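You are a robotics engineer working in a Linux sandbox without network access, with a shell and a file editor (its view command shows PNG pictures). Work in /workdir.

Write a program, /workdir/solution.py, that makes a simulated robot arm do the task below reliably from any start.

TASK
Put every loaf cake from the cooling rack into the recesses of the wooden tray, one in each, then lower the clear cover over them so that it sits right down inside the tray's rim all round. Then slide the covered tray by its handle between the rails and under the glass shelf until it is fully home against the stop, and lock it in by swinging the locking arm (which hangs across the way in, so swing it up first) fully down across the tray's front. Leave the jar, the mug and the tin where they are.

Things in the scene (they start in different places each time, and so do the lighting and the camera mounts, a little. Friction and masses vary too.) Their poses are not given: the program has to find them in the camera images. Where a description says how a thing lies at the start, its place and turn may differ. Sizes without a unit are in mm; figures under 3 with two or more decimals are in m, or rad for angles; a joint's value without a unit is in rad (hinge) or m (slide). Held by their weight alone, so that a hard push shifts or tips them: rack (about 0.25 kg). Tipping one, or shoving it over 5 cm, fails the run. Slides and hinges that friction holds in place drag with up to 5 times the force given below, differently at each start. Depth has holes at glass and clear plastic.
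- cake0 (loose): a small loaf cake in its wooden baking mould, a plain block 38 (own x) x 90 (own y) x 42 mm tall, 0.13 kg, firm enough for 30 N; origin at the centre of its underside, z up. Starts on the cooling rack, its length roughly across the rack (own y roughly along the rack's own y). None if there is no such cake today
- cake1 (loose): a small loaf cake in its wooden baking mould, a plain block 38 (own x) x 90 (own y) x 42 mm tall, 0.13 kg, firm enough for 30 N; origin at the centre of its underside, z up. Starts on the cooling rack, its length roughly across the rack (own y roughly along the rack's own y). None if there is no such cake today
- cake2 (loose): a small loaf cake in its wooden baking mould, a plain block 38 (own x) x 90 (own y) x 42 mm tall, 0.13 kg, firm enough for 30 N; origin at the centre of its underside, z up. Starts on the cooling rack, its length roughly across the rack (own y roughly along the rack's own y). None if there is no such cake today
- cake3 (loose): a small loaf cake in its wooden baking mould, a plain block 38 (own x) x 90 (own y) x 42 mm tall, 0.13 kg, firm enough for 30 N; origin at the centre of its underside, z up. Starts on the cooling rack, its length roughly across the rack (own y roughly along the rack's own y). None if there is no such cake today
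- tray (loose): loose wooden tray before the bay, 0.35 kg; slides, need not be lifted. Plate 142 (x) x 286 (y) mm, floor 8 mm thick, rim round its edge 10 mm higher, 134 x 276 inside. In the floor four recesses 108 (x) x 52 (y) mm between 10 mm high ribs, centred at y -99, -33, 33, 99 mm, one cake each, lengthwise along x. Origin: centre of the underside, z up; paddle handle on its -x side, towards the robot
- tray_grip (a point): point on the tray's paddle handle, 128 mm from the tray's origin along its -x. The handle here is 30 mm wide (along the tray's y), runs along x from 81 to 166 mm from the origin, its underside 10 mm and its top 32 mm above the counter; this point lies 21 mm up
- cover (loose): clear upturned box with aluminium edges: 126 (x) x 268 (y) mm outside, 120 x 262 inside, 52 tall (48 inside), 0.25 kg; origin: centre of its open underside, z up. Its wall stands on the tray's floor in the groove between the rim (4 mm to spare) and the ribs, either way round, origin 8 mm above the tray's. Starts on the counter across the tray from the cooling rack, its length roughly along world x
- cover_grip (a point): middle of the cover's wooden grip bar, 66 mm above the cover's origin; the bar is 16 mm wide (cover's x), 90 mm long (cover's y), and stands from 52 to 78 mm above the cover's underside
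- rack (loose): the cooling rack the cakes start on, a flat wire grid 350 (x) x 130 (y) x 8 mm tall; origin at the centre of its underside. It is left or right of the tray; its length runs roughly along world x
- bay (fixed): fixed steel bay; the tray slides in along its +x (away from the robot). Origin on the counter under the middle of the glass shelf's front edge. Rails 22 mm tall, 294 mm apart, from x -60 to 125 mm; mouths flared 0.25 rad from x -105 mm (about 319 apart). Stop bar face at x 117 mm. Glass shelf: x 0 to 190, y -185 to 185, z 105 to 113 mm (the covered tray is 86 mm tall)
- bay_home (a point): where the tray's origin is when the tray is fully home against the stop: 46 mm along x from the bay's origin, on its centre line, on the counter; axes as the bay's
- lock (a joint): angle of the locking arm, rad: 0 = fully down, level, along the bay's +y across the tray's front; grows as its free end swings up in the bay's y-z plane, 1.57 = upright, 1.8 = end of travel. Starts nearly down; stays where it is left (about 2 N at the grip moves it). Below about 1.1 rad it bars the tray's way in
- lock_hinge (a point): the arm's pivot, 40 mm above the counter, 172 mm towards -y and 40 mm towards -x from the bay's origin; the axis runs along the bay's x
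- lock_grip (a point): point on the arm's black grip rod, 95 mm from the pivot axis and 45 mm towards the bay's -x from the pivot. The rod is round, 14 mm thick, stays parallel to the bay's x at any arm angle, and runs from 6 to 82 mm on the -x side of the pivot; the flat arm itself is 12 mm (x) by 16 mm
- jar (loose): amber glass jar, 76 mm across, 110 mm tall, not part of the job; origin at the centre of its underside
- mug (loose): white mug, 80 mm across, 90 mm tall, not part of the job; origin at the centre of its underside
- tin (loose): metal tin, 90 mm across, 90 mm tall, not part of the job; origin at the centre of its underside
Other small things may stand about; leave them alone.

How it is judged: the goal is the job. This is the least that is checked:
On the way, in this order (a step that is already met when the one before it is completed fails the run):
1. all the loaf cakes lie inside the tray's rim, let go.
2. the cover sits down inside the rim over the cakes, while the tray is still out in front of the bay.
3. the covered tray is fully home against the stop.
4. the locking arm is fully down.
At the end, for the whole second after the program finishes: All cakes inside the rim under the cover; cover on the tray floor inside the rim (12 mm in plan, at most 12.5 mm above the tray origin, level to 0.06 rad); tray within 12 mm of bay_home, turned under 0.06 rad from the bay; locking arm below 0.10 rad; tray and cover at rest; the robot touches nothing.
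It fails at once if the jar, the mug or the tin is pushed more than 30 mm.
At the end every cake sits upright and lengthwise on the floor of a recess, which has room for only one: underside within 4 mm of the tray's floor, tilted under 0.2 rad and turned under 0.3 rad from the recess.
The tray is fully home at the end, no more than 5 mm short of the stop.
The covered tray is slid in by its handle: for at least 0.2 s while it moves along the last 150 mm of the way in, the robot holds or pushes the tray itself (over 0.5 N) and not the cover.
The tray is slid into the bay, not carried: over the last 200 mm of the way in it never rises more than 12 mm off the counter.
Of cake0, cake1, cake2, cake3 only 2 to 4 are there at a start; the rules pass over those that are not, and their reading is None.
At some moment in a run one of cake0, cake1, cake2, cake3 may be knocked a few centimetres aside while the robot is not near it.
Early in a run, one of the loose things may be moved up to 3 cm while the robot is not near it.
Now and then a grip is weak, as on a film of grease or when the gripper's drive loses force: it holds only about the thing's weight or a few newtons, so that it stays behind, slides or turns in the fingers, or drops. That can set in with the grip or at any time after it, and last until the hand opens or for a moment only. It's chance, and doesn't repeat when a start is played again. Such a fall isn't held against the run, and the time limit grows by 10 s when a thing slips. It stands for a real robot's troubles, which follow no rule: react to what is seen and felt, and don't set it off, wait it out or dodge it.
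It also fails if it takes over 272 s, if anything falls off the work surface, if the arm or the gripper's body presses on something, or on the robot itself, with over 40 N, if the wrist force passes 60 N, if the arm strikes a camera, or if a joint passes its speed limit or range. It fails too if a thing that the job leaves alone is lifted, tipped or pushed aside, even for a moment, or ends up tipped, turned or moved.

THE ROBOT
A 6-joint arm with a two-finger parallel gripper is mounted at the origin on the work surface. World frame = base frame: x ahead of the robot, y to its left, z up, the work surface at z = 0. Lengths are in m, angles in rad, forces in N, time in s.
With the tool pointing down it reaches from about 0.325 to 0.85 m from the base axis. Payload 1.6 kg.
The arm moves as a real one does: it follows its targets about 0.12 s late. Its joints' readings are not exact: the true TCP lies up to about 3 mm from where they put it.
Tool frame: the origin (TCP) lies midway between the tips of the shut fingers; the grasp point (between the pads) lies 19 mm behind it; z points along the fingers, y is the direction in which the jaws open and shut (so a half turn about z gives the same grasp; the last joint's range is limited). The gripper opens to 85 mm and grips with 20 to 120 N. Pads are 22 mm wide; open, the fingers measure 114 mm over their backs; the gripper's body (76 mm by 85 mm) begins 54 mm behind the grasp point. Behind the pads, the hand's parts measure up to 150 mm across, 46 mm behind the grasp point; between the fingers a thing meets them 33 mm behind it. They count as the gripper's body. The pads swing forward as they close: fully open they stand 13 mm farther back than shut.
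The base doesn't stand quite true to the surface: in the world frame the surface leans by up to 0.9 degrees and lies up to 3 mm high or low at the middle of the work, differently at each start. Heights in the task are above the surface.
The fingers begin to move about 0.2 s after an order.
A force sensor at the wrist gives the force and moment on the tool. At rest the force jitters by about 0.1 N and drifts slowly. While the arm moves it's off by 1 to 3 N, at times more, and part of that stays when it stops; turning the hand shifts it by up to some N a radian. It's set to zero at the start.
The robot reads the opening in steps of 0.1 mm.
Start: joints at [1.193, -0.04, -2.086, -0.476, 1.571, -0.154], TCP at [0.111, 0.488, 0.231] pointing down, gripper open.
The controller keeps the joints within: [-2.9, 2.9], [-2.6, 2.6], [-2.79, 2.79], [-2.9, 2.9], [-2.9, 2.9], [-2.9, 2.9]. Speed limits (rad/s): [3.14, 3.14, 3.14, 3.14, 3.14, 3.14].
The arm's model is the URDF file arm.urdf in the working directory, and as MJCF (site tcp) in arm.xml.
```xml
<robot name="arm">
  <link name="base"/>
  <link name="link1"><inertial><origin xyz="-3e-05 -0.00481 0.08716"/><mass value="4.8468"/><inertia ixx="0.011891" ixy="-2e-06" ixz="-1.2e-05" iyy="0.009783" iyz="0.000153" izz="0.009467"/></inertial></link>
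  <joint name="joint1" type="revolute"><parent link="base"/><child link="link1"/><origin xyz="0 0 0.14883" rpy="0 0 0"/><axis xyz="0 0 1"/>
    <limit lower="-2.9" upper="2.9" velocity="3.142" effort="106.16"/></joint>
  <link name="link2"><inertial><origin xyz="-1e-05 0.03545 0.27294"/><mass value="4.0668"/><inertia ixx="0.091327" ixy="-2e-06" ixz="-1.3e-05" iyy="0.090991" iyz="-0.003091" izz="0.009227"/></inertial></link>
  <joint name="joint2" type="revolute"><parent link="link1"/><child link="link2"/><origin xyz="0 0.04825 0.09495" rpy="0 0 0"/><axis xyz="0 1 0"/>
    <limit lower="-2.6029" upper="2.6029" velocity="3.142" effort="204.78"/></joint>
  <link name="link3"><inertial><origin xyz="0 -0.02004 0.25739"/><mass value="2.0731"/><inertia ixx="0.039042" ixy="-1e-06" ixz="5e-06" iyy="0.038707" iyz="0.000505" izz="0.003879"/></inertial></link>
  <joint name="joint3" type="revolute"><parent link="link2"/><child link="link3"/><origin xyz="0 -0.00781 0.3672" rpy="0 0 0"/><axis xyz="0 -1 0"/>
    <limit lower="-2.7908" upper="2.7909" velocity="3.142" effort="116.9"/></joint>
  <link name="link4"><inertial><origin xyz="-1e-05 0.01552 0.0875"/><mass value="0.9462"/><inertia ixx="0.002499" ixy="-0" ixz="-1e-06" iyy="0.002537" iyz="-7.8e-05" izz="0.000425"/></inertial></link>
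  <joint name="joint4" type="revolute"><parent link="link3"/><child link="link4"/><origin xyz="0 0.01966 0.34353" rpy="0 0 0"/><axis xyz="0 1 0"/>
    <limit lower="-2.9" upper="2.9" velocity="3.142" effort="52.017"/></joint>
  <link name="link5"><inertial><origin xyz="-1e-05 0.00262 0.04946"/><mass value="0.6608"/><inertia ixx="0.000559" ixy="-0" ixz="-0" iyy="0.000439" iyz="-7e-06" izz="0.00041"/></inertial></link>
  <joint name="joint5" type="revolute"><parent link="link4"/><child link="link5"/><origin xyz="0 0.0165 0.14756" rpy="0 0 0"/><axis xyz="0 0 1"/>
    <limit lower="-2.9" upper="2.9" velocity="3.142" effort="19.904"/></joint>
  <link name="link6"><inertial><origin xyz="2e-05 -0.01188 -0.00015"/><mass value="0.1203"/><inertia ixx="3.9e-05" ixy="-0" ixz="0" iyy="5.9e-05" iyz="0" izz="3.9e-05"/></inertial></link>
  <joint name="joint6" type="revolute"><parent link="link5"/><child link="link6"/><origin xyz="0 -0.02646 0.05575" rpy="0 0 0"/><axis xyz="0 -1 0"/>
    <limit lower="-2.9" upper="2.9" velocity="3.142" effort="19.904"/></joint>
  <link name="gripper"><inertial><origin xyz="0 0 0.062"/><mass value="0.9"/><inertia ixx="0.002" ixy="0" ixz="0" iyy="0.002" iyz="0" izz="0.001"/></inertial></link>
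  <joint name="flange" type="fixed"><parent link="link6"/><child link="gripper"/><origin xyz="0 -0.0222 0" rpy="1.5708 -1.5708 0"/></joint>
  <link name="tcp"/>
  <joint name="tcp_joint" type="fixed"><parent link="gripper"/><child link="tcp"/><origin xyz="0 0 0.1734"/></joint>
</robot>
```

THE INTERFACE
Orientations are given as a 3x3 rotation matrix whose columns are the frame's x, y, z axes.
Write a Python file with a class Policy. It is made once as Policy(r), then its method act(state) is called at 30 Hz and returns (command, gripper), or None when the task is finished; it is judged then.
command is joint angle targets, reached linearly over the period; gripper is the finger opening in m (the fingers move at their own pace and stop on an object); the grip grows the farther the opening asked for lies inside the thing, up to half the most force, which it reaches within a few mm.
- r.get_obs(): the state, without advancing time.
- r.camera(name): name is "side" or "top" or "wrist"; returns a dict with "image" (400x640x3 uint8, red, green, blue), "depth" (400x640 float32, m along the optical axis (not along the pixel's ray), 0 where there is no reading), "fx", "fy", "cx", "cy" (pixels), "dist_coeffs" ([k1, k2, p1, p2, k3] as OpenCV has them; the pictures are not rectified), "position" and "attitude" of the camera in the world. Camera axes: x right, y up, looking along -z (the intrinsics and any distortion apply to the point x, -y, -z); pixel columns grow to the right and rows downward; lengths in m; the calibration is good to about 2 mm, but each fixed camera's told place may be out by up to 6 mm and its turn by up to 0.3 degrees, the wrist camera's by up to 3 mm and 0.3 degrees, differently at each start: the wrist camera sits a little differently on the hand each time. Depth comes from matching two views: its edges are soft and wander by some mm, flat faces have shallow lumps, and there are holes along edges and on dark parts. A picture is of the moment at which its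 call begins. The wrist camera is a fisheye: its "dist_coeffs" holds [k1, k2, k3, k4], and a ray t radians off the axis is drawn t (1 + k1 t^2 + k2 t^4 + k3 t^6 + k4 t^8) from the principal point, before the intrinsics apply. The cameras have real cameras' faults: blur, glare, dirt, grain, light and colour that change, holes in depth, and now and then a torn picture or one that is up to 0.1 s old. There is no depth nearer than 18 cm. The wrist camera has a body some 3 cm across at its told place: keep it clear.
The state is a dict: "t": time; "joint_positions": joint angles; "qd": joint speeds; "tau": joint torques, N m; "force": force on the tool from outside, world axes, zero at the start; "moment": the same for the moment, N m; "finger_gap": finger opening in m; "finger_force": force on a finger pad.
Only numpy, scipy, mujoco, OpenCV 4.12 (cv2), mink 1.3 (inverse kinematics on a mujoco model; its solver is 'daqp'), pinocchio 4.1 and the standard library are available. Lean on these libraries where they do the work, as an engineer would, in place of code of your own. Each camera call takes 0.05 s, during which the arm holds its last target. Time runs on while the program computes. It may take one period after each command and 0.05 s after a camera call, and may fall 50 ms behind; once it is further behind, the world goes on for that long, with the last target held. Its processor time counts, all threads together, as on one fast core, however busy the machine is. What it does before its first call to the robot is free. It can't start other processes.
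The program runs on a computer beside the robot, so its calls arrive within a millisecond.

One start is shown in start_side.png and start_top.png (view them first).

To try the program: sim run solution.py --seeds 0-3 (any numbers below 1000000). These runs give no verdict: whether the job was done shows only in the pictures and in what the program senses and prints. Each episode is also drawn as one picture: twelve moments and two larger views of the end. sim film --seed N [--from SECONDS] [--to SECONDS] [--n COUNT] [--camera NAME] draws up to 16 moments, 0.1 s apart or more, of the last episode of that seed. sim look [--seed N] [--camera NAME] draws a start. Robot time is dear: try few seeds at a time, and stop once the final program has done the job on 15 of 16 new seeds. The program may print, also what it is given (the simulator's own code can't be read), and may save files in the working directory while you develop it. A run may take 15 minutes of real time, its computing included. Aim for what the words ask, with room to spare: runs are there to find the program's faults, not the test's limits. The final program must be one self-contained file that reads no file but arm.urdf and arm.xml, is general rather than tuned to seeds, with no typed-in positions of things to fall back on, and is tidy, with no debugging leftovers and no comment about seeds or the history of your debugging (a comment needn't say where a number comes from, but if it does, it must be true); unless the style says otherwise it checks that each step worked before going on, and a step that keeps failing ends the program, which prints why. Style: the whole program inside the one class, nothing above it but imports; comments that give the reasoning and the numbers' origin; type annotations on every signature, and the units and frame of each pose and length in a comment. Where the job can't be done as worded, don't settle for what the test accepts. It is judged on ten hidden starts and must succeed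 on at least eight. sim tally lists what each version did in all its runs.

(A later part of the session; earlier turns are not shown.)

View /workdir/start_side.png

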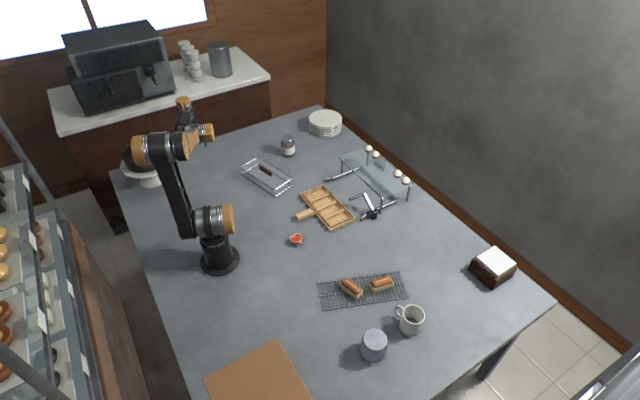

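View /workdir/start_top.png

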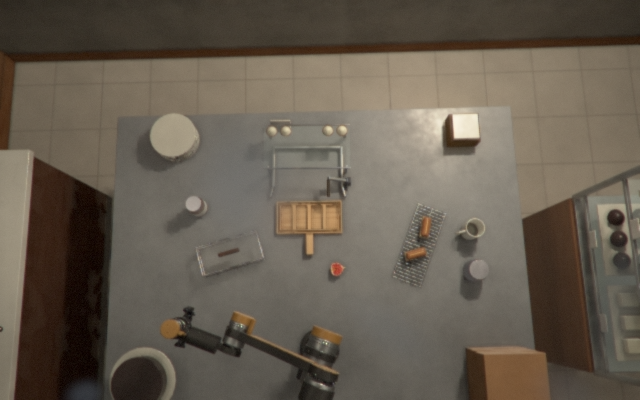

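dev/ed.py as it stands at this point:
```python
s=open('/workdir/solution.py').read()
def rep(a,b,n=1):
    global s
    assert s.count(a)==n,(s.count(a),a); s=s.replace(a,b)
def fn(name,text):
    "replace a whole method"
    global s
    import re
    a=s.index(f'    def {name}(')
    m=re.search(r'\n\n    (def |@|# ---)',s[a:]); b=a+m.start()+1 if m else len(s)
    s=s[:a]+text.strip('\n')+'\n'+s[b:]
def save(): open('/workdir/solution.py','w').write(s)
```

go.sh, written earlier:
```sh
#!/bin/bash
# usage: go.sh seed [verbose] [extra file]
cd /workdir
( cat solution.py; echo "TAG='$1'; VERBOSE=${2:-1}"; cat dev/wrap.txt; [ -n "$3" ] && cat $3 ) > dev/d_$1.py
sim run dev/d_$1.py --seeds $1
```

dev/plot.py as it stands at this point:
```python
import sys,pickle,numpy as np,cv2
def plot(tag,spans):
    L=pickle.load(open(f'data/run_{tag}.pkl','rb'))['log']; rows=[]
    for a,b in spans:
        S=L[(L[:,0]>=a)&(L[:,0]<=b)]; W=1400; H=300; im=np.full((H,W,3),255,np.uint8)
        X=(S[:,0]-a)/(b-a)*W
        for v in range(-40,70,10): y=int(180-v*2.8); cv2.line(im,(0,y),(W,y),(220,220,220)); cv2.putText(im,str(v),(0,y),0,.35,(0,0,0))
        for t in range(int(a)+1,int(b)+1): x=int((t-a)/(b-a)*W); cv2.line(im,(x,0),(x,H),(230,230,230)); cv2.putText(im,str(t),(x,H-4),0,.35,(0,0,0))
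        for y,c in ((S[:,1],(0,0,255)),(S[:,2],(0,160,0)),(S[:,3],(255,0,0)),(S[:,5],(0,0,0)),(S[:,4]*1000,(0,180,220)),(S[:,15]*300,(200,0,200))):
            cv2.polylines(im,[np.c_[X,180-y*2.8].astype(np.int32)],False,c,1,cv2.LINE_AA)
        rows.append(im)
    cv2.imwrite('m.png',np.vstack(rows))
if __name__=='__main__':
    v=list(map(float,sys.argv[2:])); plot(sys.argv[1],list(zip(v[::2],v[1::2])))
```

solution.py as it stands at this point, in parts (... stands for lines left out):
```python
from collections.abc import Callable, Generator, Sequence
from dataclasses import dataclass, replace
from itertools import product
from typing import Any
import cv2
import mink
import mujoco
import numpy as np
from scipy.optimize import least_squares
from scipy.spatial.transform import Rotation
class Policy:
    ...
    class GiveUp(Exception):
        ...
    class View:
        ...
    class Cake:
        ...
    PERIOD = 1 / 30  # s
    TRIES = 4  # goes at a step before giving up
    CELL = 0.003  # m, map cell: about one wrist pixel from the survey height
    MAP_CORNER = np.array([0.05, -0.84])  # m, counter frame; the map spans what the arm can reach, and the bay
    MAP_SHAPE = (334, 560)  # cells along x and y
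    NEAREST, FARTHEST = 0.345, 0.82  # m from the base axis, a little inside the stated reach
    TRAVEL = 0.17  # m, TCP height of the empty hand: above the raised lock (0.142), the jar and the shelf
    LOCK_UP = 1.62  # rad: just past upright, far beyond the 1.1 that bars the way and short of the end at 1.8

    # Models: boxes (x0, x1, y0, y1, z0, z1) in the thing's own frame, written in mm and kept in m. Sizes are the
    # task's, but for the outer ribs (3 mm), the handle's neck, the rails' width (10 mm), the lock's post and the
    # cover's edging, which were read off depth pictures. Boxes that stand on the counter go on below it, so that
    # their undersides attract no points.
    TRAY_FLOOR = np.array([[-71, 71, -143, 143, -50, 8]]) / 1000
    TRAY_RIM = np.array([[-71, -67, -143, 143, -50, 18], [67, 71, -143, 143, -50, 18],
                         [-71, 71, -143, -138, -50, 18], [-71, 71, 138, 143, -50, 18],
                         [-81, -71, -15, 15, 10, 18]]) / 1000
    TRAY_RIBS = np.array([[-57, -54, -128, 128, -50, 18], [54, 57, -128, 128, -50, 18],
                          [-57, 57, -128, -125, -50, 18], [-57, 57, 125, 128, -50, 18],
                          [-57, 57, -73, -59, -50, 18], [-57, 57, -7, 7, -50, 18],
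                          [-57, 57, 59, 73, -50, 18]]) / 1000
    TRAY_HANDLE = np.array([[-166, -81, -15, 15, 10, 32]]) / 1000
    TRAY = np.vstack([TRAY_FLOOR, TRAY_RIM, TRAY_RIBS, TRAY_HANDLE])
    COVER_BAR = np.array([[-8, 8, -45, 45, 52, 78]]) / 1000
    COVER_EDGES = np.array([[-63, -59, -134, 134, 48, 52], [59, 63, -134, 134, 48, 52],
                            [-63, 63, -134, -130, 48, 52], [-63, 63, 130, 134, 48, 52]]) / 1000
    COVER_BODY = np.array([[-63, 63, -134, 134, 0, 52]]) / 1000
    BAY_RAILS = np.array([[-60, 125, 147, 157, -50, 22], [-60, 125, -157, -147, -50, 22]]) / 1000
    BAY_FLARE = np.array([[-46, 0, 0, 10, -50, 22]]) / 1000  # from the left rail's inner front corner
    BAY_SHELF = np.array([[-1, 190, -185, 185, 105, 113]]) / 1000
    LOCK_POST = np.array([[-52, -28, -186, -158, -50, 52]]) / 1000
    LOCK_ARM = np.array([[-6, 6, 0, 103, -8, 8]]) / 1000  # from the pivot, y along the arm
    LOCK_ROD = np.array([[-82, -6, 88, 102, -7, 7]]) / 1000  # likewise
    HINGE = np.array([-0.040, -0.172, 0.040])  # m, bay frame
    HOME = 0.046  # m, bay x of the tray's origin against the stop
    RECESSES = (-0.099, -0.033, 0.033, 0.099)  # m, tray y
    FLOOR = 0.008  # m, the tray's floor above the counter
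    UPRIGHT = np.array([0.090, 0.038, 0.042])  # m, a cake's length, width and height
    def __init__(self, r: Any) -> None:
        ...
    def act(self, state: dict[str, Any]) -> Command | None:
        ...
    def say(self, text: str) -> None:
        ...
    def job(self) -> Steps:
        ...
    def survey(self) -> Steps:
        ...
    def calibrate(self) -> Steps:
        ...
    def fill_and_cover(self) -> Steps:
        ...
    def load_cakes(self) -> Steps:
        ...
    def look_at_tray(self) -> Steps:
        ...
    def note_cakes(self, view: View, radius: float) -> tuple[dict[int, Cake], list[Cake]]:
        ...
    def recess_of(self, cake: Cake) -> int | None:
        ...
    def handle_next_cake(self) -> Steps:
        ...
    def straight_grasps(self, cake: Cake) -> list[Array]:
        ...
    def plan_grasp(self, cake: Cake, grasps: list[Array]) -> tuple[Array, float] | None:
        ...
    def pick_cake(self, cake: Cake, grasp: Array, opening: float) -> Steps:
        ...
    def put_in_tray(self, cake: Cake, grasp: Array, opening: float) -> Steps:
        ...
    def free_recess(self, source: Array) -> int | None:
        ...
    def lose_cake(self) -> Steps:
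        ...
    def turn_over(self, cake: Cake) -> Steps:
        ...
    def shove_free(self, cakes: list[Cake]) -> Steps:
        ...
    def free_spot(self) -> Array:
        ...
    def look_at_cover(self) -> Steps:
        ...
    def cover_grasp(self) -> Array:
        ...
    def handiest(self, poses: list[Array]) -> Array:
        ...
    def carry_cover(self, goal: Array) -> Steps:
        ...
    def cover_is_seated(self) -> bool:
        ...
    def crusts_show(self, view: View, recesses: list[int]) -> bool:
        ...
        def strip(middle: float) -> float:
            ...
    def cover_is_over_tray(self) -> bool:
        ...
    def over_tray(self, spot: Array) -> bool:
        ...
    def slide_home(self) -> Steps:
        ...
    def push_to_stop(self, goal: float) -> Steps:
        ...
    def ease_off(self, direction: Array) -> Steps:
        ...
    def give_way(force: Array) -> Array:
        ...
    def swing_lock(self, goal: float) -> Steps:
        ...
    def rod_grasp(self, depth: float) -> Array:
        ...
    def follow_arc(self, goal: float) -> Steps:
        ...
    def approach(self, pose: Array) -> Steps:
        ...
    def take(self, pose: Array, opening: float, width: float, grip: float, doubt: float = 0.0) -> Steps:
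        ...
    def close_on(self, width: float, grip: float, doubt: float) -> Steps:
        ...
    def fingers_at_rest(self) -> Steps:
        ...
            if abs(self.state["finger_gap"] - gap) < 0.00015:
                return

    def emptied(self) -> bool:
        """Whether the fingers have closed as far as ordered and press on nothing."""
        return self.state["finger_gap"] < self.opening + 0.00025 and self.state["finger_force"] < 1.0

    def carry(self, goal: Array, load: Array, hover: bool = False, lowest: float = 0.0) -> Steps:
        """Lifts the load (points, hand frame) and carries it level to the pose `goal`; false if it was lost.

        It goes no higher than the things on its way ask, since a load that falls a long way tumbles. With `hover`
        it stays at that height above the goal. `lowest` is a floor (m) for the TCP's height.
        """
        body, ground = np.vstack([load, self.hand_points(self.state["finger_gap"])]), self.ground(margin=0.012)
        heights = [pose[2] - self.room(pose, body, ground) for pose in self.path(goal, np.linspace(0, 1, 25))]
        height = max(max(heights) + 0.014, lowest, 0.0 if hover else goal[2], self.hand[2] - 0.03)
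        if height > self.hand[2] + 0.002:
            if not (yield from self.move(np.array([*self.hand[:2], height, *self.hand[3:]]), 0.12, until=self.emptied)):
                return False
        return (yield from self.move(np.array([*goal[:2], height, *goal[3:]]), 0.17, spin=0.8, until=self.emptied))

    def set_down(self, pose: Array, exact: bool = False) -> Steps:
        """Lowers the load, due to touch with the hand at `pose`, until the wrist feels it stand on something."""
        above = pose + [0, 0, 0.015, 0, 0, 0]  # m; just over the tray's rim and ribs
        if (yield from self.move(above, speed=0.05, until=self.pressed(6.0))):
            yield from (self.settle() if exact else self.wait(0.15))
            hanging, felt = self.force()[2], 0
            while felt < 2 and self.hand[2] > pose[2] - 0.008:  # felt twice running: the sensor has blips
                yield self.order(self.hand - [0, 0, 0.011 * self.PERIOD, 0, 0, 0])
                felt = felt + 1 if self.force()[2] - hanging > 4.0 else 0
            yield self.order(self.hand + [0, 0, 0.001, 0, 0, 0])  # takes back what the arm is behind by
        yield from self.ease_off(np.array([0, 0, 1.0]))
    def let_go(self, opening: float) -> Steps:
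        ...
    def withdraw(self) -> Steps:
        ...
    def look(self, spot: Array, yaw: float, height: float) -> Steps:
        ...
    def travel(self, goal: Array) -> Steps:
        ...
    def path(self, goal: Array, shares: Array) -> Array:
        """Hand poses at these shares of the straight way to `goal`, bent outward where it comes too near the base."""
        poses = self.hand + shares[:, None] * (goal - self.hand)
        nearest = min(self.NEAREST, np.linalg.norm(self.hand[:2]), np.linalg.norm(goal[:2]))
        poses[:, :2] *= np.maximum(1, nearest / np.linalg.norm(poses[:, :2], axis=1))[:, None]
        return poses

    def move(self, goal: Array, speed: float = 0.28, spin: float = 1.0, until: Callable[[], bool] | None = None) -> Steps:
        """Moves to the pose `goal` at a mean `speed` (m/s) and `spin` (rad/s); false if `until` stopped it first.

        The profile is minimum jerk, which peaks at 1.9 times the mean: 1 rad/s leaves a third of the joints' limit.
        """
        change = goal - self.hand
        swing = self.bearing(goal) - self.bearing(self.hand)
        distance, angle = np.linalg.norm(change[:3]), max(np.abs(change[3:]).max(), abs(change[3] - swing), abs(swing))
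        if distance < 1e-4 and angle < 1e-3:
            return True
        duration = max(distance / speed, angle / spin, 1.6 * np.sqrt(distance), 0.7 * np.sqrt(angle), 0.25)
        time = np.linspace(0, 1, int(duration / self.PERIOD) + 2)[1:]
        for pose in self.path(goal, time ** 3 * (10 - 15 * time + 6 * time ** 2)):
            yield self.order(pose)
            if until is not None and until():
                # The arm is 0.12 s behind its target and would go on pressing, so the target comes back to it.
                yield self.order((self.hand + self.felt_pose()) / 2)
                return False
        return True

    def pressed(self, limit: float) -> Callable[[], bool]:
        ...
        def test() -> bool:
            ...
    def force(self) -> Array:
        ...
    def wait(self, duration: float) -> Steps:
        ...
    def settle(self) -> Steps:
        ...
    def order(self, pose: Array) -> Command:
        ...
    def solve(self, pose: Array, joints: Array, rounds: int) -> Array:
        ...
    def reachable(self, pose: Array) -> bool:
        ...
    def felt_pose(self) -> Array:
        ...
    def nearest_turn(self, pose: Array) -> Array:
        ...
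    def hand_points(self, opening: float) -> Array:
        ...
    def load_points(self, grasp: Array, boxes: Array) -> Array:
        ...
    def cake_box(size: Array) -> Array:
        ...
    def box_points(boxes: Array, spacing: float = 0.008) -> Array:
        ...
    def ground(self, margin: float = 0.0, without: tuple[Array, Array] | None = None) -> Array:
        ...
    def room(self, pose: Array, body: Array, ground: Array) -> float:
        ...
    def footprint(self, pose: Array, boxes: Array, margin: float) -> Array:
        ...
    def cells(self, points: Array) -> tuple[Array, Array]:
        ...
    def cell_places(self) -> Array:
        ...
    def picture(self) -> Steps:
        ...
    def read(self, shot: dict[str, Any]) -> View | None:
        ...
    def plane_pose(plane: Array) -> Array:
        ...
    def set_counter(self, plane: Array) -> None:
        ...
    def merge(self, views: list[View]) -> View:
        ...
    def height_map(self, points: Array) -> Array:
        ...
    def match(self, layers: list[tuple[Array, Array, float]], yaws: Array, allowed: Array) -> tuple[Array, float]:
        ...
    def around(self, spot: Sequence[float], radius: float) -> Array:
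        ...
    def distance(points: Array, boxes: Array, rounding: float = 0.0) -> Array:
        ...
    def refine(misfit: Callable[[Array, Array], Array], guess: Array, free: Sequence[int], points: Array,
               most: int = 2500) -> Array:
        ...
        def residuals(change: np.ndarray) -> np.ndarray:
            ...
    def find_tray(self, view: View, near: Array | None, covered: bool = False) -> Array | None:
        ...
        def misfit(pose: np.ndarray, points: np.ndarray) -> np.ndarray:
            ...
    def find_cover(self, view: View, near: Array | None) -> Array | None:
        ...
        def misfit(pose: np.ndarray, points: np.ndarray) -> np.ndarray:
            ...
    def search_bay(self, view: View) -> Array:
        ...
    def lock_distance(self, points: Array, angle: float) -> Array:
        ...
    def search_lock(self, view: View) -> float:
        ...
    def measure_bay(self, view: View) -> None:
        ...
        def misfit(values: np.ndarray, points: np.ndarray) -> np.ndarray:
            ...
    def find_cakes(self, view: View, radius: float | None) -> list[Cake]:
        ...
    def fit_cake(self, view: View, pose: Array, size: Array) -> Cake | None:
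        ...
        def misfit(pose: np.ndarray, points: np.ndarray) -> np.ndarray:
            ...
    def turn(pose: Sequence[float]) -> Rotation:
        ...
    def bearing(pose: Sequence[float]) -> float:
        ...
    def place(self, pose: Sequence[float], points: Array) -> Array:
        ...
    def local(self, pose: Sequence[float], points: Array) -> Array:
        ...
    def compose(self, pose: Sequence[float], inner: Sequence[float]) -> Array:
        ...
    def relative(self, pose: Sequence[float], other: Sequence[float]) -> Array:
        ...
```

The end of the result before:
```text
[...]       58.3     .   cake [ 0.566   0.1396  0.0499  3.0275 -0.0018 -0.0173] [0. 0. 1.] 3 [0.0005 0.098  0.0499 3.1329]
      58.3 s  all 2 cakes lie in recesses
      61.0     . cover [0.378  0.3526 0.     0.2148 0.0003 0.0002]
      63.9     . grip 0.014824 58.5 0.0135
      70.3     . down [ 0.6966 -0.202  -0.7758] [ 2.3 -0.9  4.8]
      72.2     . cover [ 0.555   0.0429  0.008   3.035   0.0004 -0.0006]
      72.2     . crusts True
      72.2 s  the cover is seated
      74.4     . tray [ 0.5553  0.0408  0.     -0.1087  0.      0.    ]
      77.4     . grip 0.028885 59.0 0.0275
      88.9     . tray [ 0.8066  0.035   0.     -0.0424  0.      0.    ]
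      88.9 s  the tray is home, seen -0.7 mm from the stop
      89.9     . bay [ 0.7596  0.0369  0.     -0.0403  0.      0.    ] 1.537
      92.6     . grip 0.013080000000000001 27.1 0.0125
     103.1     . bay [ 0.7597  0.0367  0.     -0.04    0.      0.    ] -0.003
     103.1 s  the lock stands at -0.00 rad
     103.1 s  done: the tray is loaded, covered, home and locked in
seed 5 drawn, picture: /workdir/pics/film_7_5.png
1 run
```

```bash
cd /workdir; ls -la data/*.pkl; python dev/plot.py 4 16 22 26 37 62 69 74 87 96 105; cp m.png m2.png; sim film --seed 2 --from 39.1 --to 40.5 --n 2 --camera wrist
```

View /workdir/m2.png

```text
-rw-r--r-- 1 agent agent  5377399 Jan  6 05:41 data/p0.pkl
-rw-r--r-- 1 agent agent 45388221 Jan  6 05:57 data/run_1.pkl
-rw-r--r-- 1 agent agent 67108864 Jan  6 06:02 data/run_2.pkl
-rw-r--r-- 1 agent agent 36394055 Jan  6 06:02 data/run_4.pkl
-rw-r--r-- 1 agent agent 34585249 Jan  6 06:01 data/run_5.pkl
-rw-r--r-- 1 agent agent 39434974 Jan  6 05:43 data/s0.pkl
-rw-r--r-- 1 agent agent 39434974 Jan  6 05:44 data/s1.pkl
picture: /workdir/pics/part_0_2.png
```

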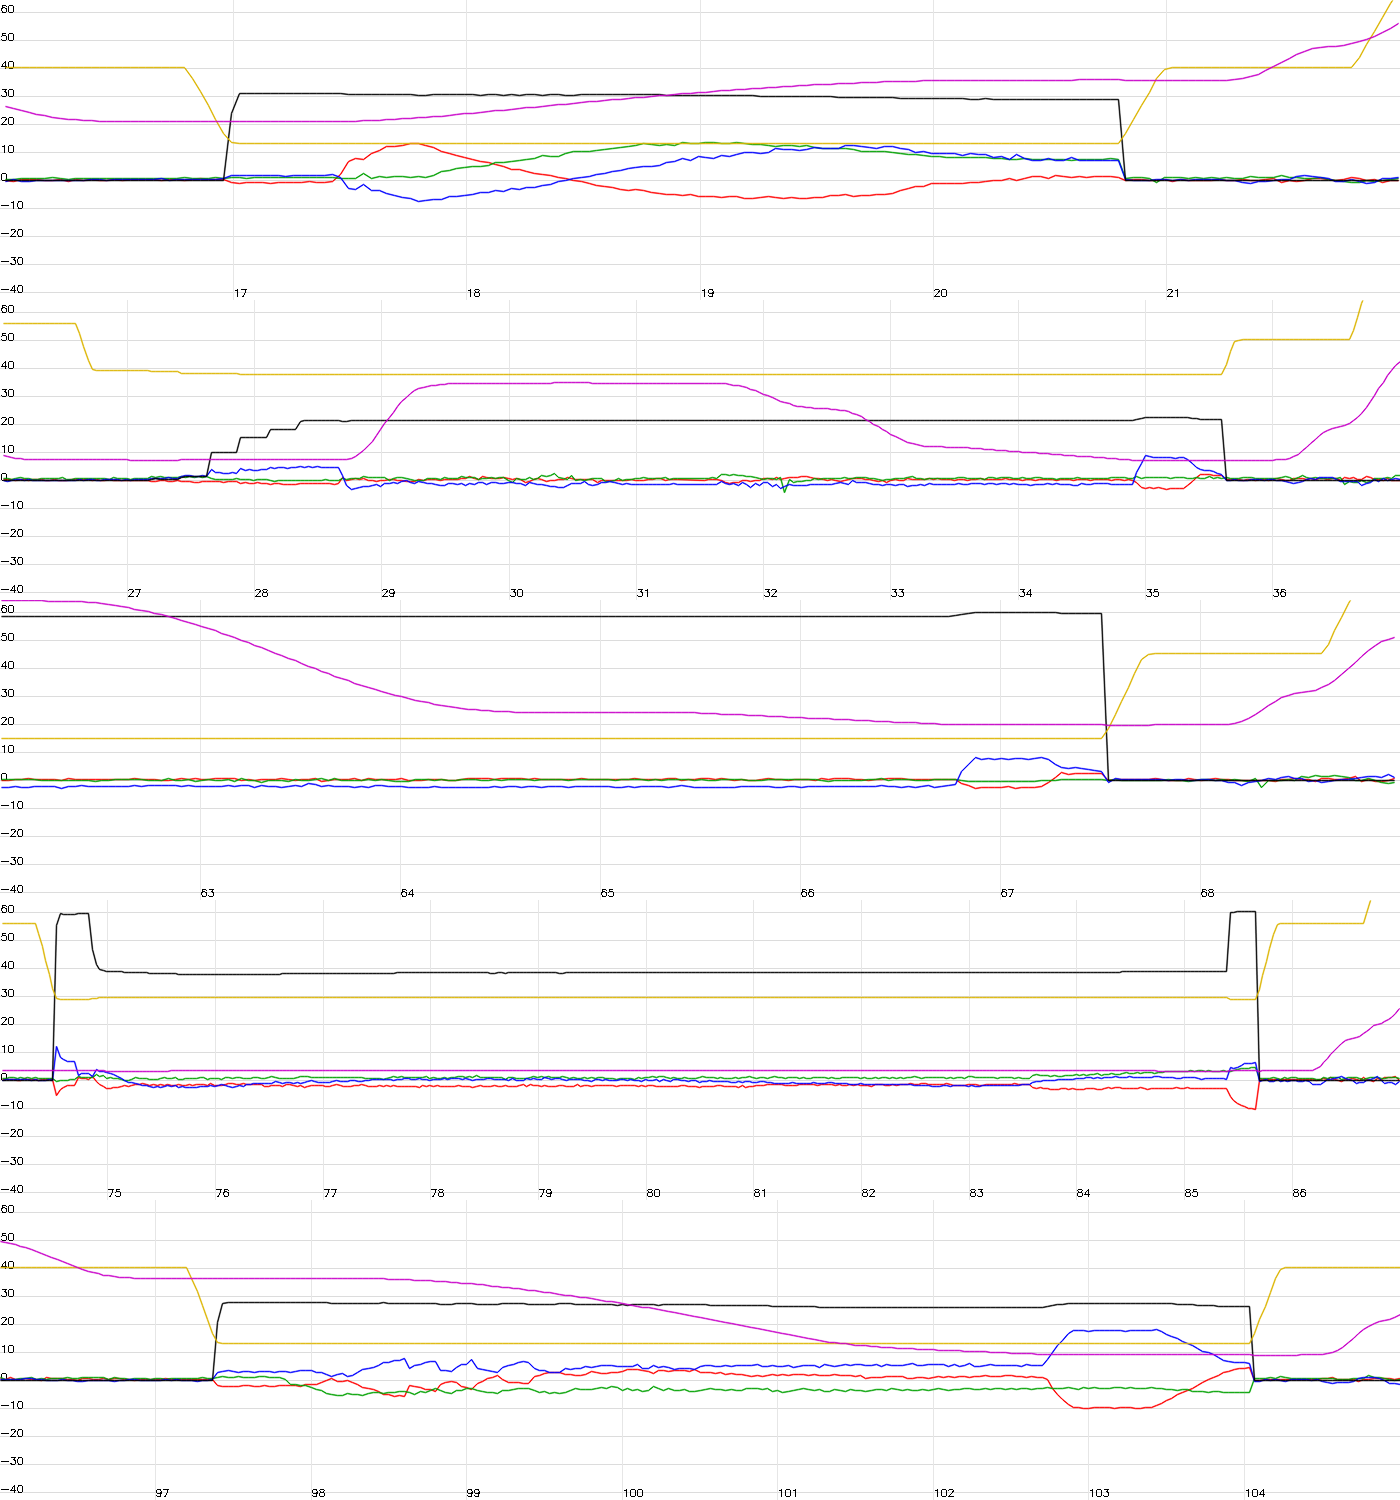

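View /workdir/pics/part_0_2.png

```bash
cd /workdir; python - <<'E'
# salvage the truncated dump
import pickle,io,numpy as np,cv2
class U(pickle._Unpickler): pass
u=U(open('data/run_2.pkl','rb'))
try: u.load()
except Exception as e: print(type(e))
sh=[v for v in u.memo.values() if isinstance(v,dict) and 'c' in v and 'red' in v]
print(len(sh),[round(s['t'],1) for s in sh])
pickle.dump(dict(shots=sh[:16]),open('data/run_2b.pkl','wb'))
o=[cv2.resize(s['c']['image'][60:280,160:480,::-1],None,fx=2.2,fy=2.2,interpolation=cv2.INTER_CUBIC) for s in sh if 39<s['t']<41 or 57<s['t']<59]
cv2.imwrite('m.png',np.vstack([np.hstack(o[:2]),np.hstack(o[2:4])])); print(sh[-1]['red'])
E
rm data/run_2.pkl
```

View /workdir/m.png

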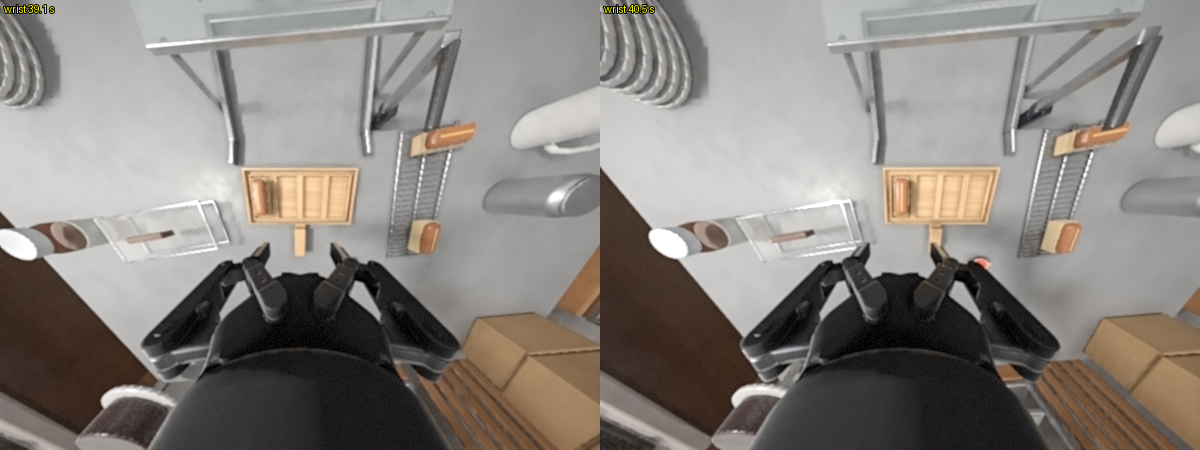

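```text
<class 'EOFError'>
37 [1.5, 3.1, 4.8, 8.3, 12.2, 14.3, 23.6, 25.0, 33.2, 39.3, 40.4, 42.3, 51.1, 57.7, 58.8, 60.9, 68.7, 74.5, 75.7, 76.7, 77.9, 78.9, 80.1, 81.2, 82.3, 83.4, 84.6, 85.6, 86.8, 87.8, 89.0, 90.1, 91.2, 92.3, 93.5, 94.6, 95.8]
0.11837213905782645
```

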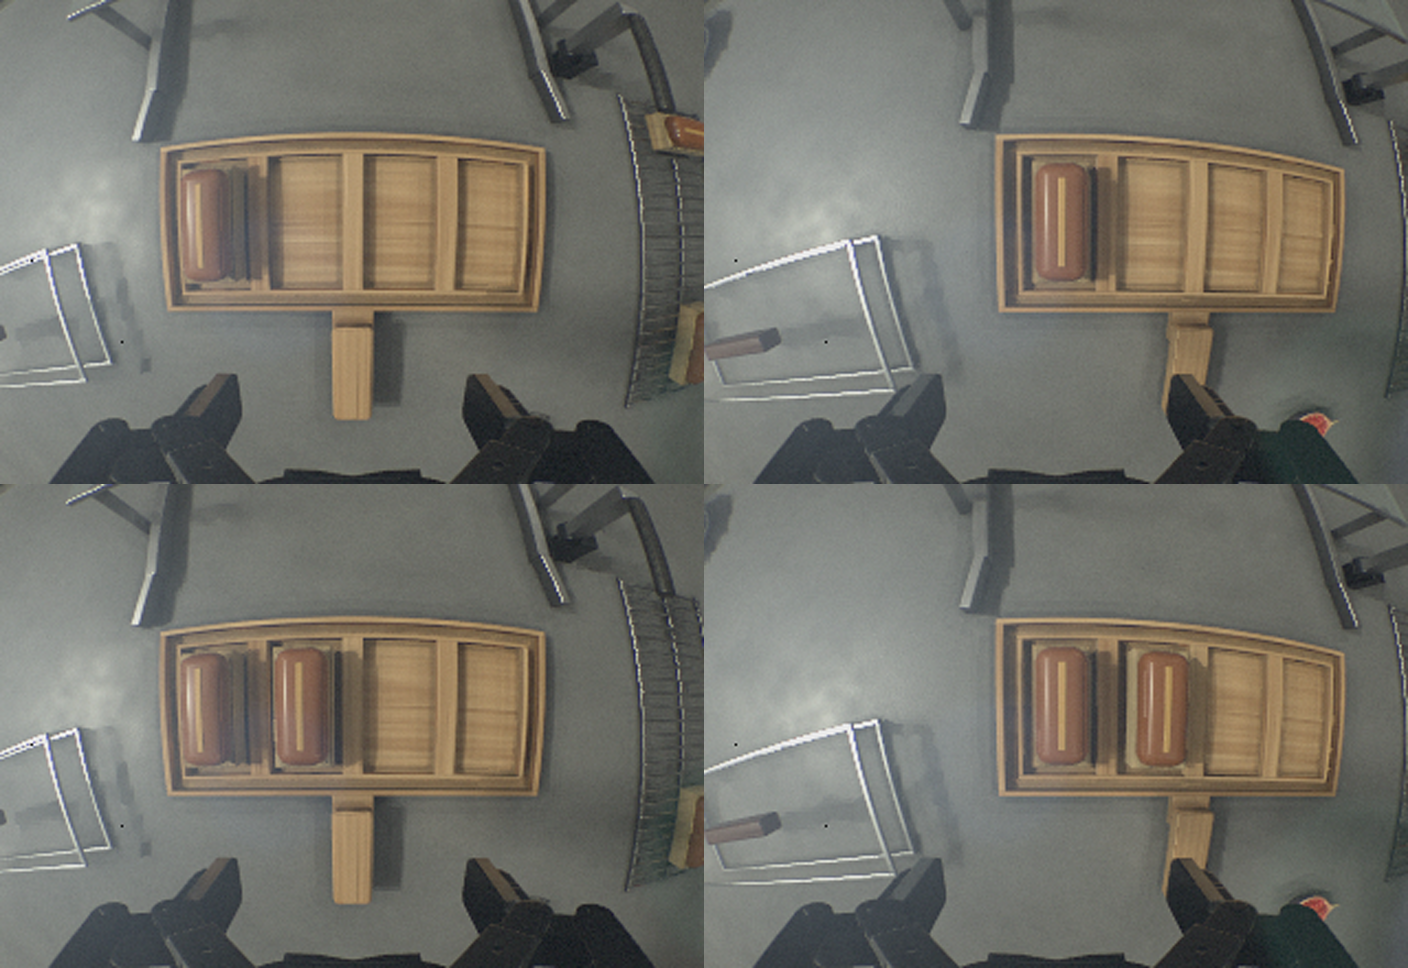

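```bash
cd /workdir; cat > dev/e2.py <<'E'
from ed import *
rep('''LOCK_UP = 1.62  # rad: just past upright, far beyond the 1.1 that bars the way and short of the end at 1.8''',
'''LOCK_UP = 1.76  # rad: nearly the end of travel (1.8), which leans the rod away from where the cover comes down''')
fn('carry','''
    def carry(self, goal: Array, load: Array, hover: bool = False, lowest: float = 0.0) -> Steps:
        """Lifts the load (points, hand frame) and carries it level to the pose `goal`; false if it was lost.

        A load that falls a long way tumbles, so it goes no higher than the things on its way ask, and round the
        raised lock rather than over it. With `hover` it stays at that height above the goal. `lowest` is a floor (m)
        for the TCP's height.
        """
        body, ground = np.vstack([load, self.hand_points(self.state["finger_gap"])]), self.ground(margin=0.012)
        routes = []
        for bow in (0.0, 0.03, 0.06, 0.09, -0.05):  # m towards the base
            needed = max(pose[2] - self.room(pose, body, ground) for pose in self.path(goal, np.linspace(0, 1, 20), bow))
            height = max(needed + 0.014, lowest, 0.0 if hover else goal[2], self.hand[2] - 0.03)
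            routes.append((height + 0.2 * abs(bow), height, bow))
        _, height, bow = min(routes)
        if height > self.hand[2] + 0.002:
            if not (yield from self.move(np.array([*self.hand[:2], height, *self.hand[3:]]), 0.12, until=self.emptied)):
                return False
        return (yield from self.move(np.array([*goal[:2], height, *goal[3:]]), 0.17, 0.8, self.emptied, bow))
''')
fn('path','''
    def path(self, goal: Array, shares: Array, bow: float = 0.0) -> Array:
        """Hand poses at these shares of the way to `goal`, its middle bent `bow` (m) towards the base, reach allowing."""
        poses = self.hand + shares[:, None] * (goal - self.hand)
        reach = np.linalg.norm(poses[:, :2], axis=1)
        limits = min(self.NEAREST, *reach[[0, -1]]), max(self.FARTHEST, *reach[[0, -1]])
        poses[:, :2] *= (np.clip(reach - bow * np.sin(np.pi * shares), *limits) / reach)[:, None]
        return poses
''')
rep('''    def move(self, goal: Array, speed: float = 0.28, spin: float = 1.0, until: Callable[[], bool] | None = None) -> Steps:''',
'''    def move(self, goal: Array, speed: float = 0.28, spin: float = 1.0, until: Callable[[], bool] | None = None,
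             bow: float = 0.0) -> Steps:''')
rep('''        distance, angle = np.linalg.norm(change[:3]), max(np.abs(change[3:]).max(), abs(change[3] - swing), abs(swing))
''','''        distance = np.hypot(np.linalg.norm(change[:3]), 2 * bow)
        angle = max(np.abs(change[3:]).max(), abs(change[3] - swing), abs(swing))
''')
rep("6 * time ** 2)):","6 * time ** 2), bow):")
save()
E
cd dev; python e2.py; cd ..; python - <<'E'
s=open('dev/wrap.txt').read()
s=s.replace("dict(c, depth=c['depth'].astype(np.float32))","dict(c)")
s=s.replace("""            _pk.dump(dict(shots=s._shots, log=np.array(s._log)), open(f'/workdir/data/run_{TAG}.pkl', 'wb'))
""","""            for k in range(0, len(s._shots), 30): _pk.dump(s._shots[k:k + 30], open(f'/workdir/data/shots_{TAG}_{k // 30}.pkl', 'wb'))
            _pk.dump(dict(n=(len(s._shots) + 29) // 30, log=np.array(s._log)), open(f'/workdir/data/run_{TAG}.pkl', 'wb'))
""")
open('dev/wrap.txt','w').write(s)
E
cat >> dev/off.py <<'E'
def load(tag):
    D=pickle.load(open(f'data/run_{tag}.pkl','rb'))
    if 'shots' not in D: D['shots']=sum([pickle.load(open(f'data/shots_{tag}_{k}.pkl','rb')) for k in range(D['n'])],[])
    return D
def restore(s,p=None):
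    p=p or Policy(R()); p.hand=s['hand']; p.counter=s['counter']; p.mount_error=s['mount']; p.tray=s['tray']; p.bay=s['bay']; p.cover=s['cover']; p.lock=s['lock']; p.crust_redness=s.get('red',0)
    return p,p.read(s['c'])
E
cat > dev/x_tumble.txt <<'E'
    def tumble(s, how):
        lead = s.leads.pop(0)
        v = yield from s.look(lead, s.bearing(lead), 0.15)
        cake = min(s.find_cakes(v, 0.1), key=lambda c: np.linalg.norm(c.pose[:2] - lead))
        spot = s.free_spot(); s.dbg('TUMBLE', how, spot)
        if how == 'side':
            plan = s.plan_grasp(cake, s.straight_grasps(cake))
            yield from s.pick_cake(cake, *plan)
            yield from s.carry(np.array([*spot, 0.15, s.bearing(spot), 0, 0]), s.load_points(plan[0], s.cake_box(cake.size)))
            yield from s.move(np.array([*spot, 0.12, s.bearing(spot), 0, 1.05]))
            yield from s.move(np.array([*spot, 0.045, s.bearing(spot), 0, 1.05]), 0.06, until=s.pressed(6))
            yield from s.let_go(0.055)
        else:
            cake.crust = np.array([0, 0, -1.0]); r = yield from s.turn_over(cake); s.dbg('turned', r); s.leads.pop()
            if how == 'down':
                v = yield from s.look(spot, s.bearing(spot), 0.17)
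                cake = s.find_cakes(v, 0.06)[0]
                cake.pose = s.compose(cake.pose, [0, 0, 0, np.pi, 0, 0])
                r = yield from s.turn_over(cake); s.dbg('turned', r); spot = s.leads.pop()
        s.dbg('LOOKS', how, spot)
        for d, y in (((0, 0), 0), ((0.08, 0), 0.3), ((0, 0.1), -0.3), ((0, -0.1), 0)):
            v = yield from s.look(spot + d, s.bearing(spot) + y, 0.15); s.find_cakes(v, 0.19)
    def job(s):
        yield from s.survey(); yield from s.calibrate()
        for how in ('side', 'end', 'down'): yield from s.tumble(how)
        yield from s.survey()
E
dev/go.sh 3 1 dev/x_tumble.txt
```

```text
seed 3: ran (110.0 s, 2.9 s of it while the program computed)
  peaks (forces smoothed over 0.04 s; joint_speed as a share of its limit): {'wrist_N': 6.96, 'joint_speed': 0.71}
  printed:
    /workdir/dev/d_3.py:1303: UserWarning: Gimbal lock detected. Setting third angle to zero since it is not possible to uniquely determine all angles.
      cake.crust = np.array([0, 0, -1.0]); r = yield from s.turn_over(cake); s.dbg('turned', r); s.leads.pop()
    /workdir/dev/d_3.py:1308: UserWarning: Gimbal lock detected. Setting third angle to zero since it is not possible to uniquely determine all angles.
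      r = yield from s.turn_over(cake); s.dbg('turned', r); spot = s.leads.pop()
       4.8     . tray [ 0.5374 -0.028   0.     -0.0379  0.      0.    ]
       4.8     . cover [ 0.5168  0.3095 -0.0003  0.4161 -0.002   0.0005]
       4.8     .   cake [ 0.3256 -0.3509  0.0498  1.5608 -0.0035  0.0011] [0. 0. 1.] None 
       4.8     .   cake [ 0.4197 -0.3499  0.0497  1.7492  0.0022 -0.0139] [0. 0. 1.] None 
       4.8     .   cake [ 0.4923 -0.3432  0.0497  1.8219  0.0037 -0.0045] [0. 0. 1.] None 
       4.8     .   cake [ 0.5964 -0.3236  0.0497  1.4721  0.0082  0.0117] [0. 0. 1.] None 
       4.8 s  survey: 4 cakes, 4 of them not in a recess
       8.0     . tray [ 0.5382 -0.0279  0.     -0.0346  0.      0.    ]
      11.9     . tray [ 0.5382 -0.0264  0.     -0.0348  0.      0.    ]
      11.9     . calib [-0.0007 -0.      0.    ] [ 0.      0.     -0.0088  0.     -0.0163  0.0025]
      14.8     .   cake [ 0.3315 -0.3497  0.0498  1.561  -0.0044 -0.0056] [0. 0. 1.] None 
      14.8     .   cake [ 0.4263 -0.3492  0.0496  1.7338 -0.0062  0.0016] [0. 0. 1.] None 
      14.8     . TUMBLE side [0.2885 0.3075]
      19.4     . grip 0.037714000000000004 19.4 0.0373
      27.8     . LOOKS side [0.2885 0.3075]
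      29.4     .   cake [ 0.2746  0.3168  0.0419  0.8951  0.0014 -0.0007] [0. 0. 1.] None 
      30.3     .   cake [0.275  0.3166 0.0419 0.8922 0.0055 0.0167] [0. 0. 1.] None 
      31.8     .   cake [ 0.2741  0.3175  0.0418  0.8913 -0.0011 -0.0102] [0. 0. 1.] None 
      33.0     .   cake [ 0.2754  0.3166  0.042   0.8908 -0.0014  0.0076] [0. 0. 1.] None 
      35.2     .   cake [ 0.4265 -0.3485  0.0496  1.7373 -0.0043  0.0012] [0. 0. 1.] None 
      35.2     .   cake [ 0.4985 -0.3422  0.0497  1.8349  0.0019  0.0024] [0. 0. 1.] None 
      35.2     . TUMBLE end [0.3005 0.5205]
      35.2 s  turning a tumbled cake
      44.0     . grip 0.037714000000000004 19.8 0.0373
      52.3     . down [0.5398 0.4519 0.7559] [-1.1 -0.8  5.2]
      53.3     . turned True
      53.3     . LOOKS end [0.3005 0.5205]
      55.2     .   cake [ 0.3035  0.5184  0.0899  2.6232 -0.0015 -0.0007] [1. 0. 0.] None 
      56.2     .   cake [ 0.3032  0.5186  0.0899  2.6096  0.0008 -0.0036] [1. 0. 0.] None 
      57.5     .   cake [ 0.303   0.5183  0.0899  2.6213 -0.0005 -0.0065] [1. 0. 0.] None 
      58.7     .   cake [ 0.2742  0.3173  0.0419  0.8968 -0.0026 -0.0068] [0. 0. 1.] None 
      61.6     .   cake [ 0.4989 -0.3418  0.0498  1.8283 -0.002  -0.0009] [0. 0. 1.] None 
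      61.6     . TUMBLE down [ 0.2495 -0.5535]
      61.6 s  turning a tumbled cake
      70.3     . grip 0.037714000000000004 19.8 0.0373
      75.4     . down [-0.2235 -0.9133 -0.9182] [ 0.8 -1.2  4.7]
      76.4     . turned True
      78.4     .   cake [ 0.2464 -0.5551  0.0898  0.4549 -0.0154 -0.0043] [1. 0. 0.] None 
      78.4 s  turning a tumbled cake
      86.0     . grip 0.037823 20.6 0.0374
      96.9     . down [0.357  0.7385 1.1366] [-0.1  1.2  3.5]
      97.8     . turned True
      97.8     . LOOKS down [0.2135 0.6645]
      99.8     .   cake [0.2163 0.6636 0.0419 2.8053 0.0017 0.0003] [ 0.  0. -1.] None 
      99.8     .   cake [ 0.3027  0.5188  0.0898  2.6009 -0.0031  0.0024] [1. 0. 0.] None 
     100.8     .   cake [ 0.216   0.6632  0.0419  2.8132  0.0002 -0.0095] [ 0.  0. -1.] None 
     100.8     .   cake [ 0.3031  0.5186  0.0899  2.6127 -0.0085  0.0024] [1. 0. 0.] None 
     102.1     .   cake [ 0.2159  0.6631  0.0419  2.8254  0.     -0.0062] [ 0.  0. -1.] None 
     103.3     .   cake [0.2158 0.664  0.0419 2.8149 0.0011 0.002 ] [ 0.  0. -1.] None 
     103.3     .   cake [ 0.303   0.5184  0.0899  2.6019 -0.0041 -0.0003] [1. 0. 0.] None 
     108.1     . cover [ 0.5228  0.3102 -0.0003  0.4146  0.0001 -0.0003]
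     108.1     .   cake [0.2178 0.6625 0.0419 2.8138 0.0035 0.0142] [ 0.  0. -1.] None 
     108.1     .   cake [0.2748 0.3167 0.0419 0.9015 0.0078 0.016 ] [0. 0. 1.] None 
     108.1     .   cake [ 0.304   0.5177  0.0899  2.6026 -0.0048  0.0046] [1. 0. 0.] None 
     108.1     .   cake [ 0.5762 -0.2423  0.0471  1.5491  0.122  -0.0049] [0. 0. 1.] None 
     108.1 s  survey: 4 cakes, 4 of them not in a recess
seed 3 drawn, picture: /workdir/pics/film_8_3.png
1 run
```

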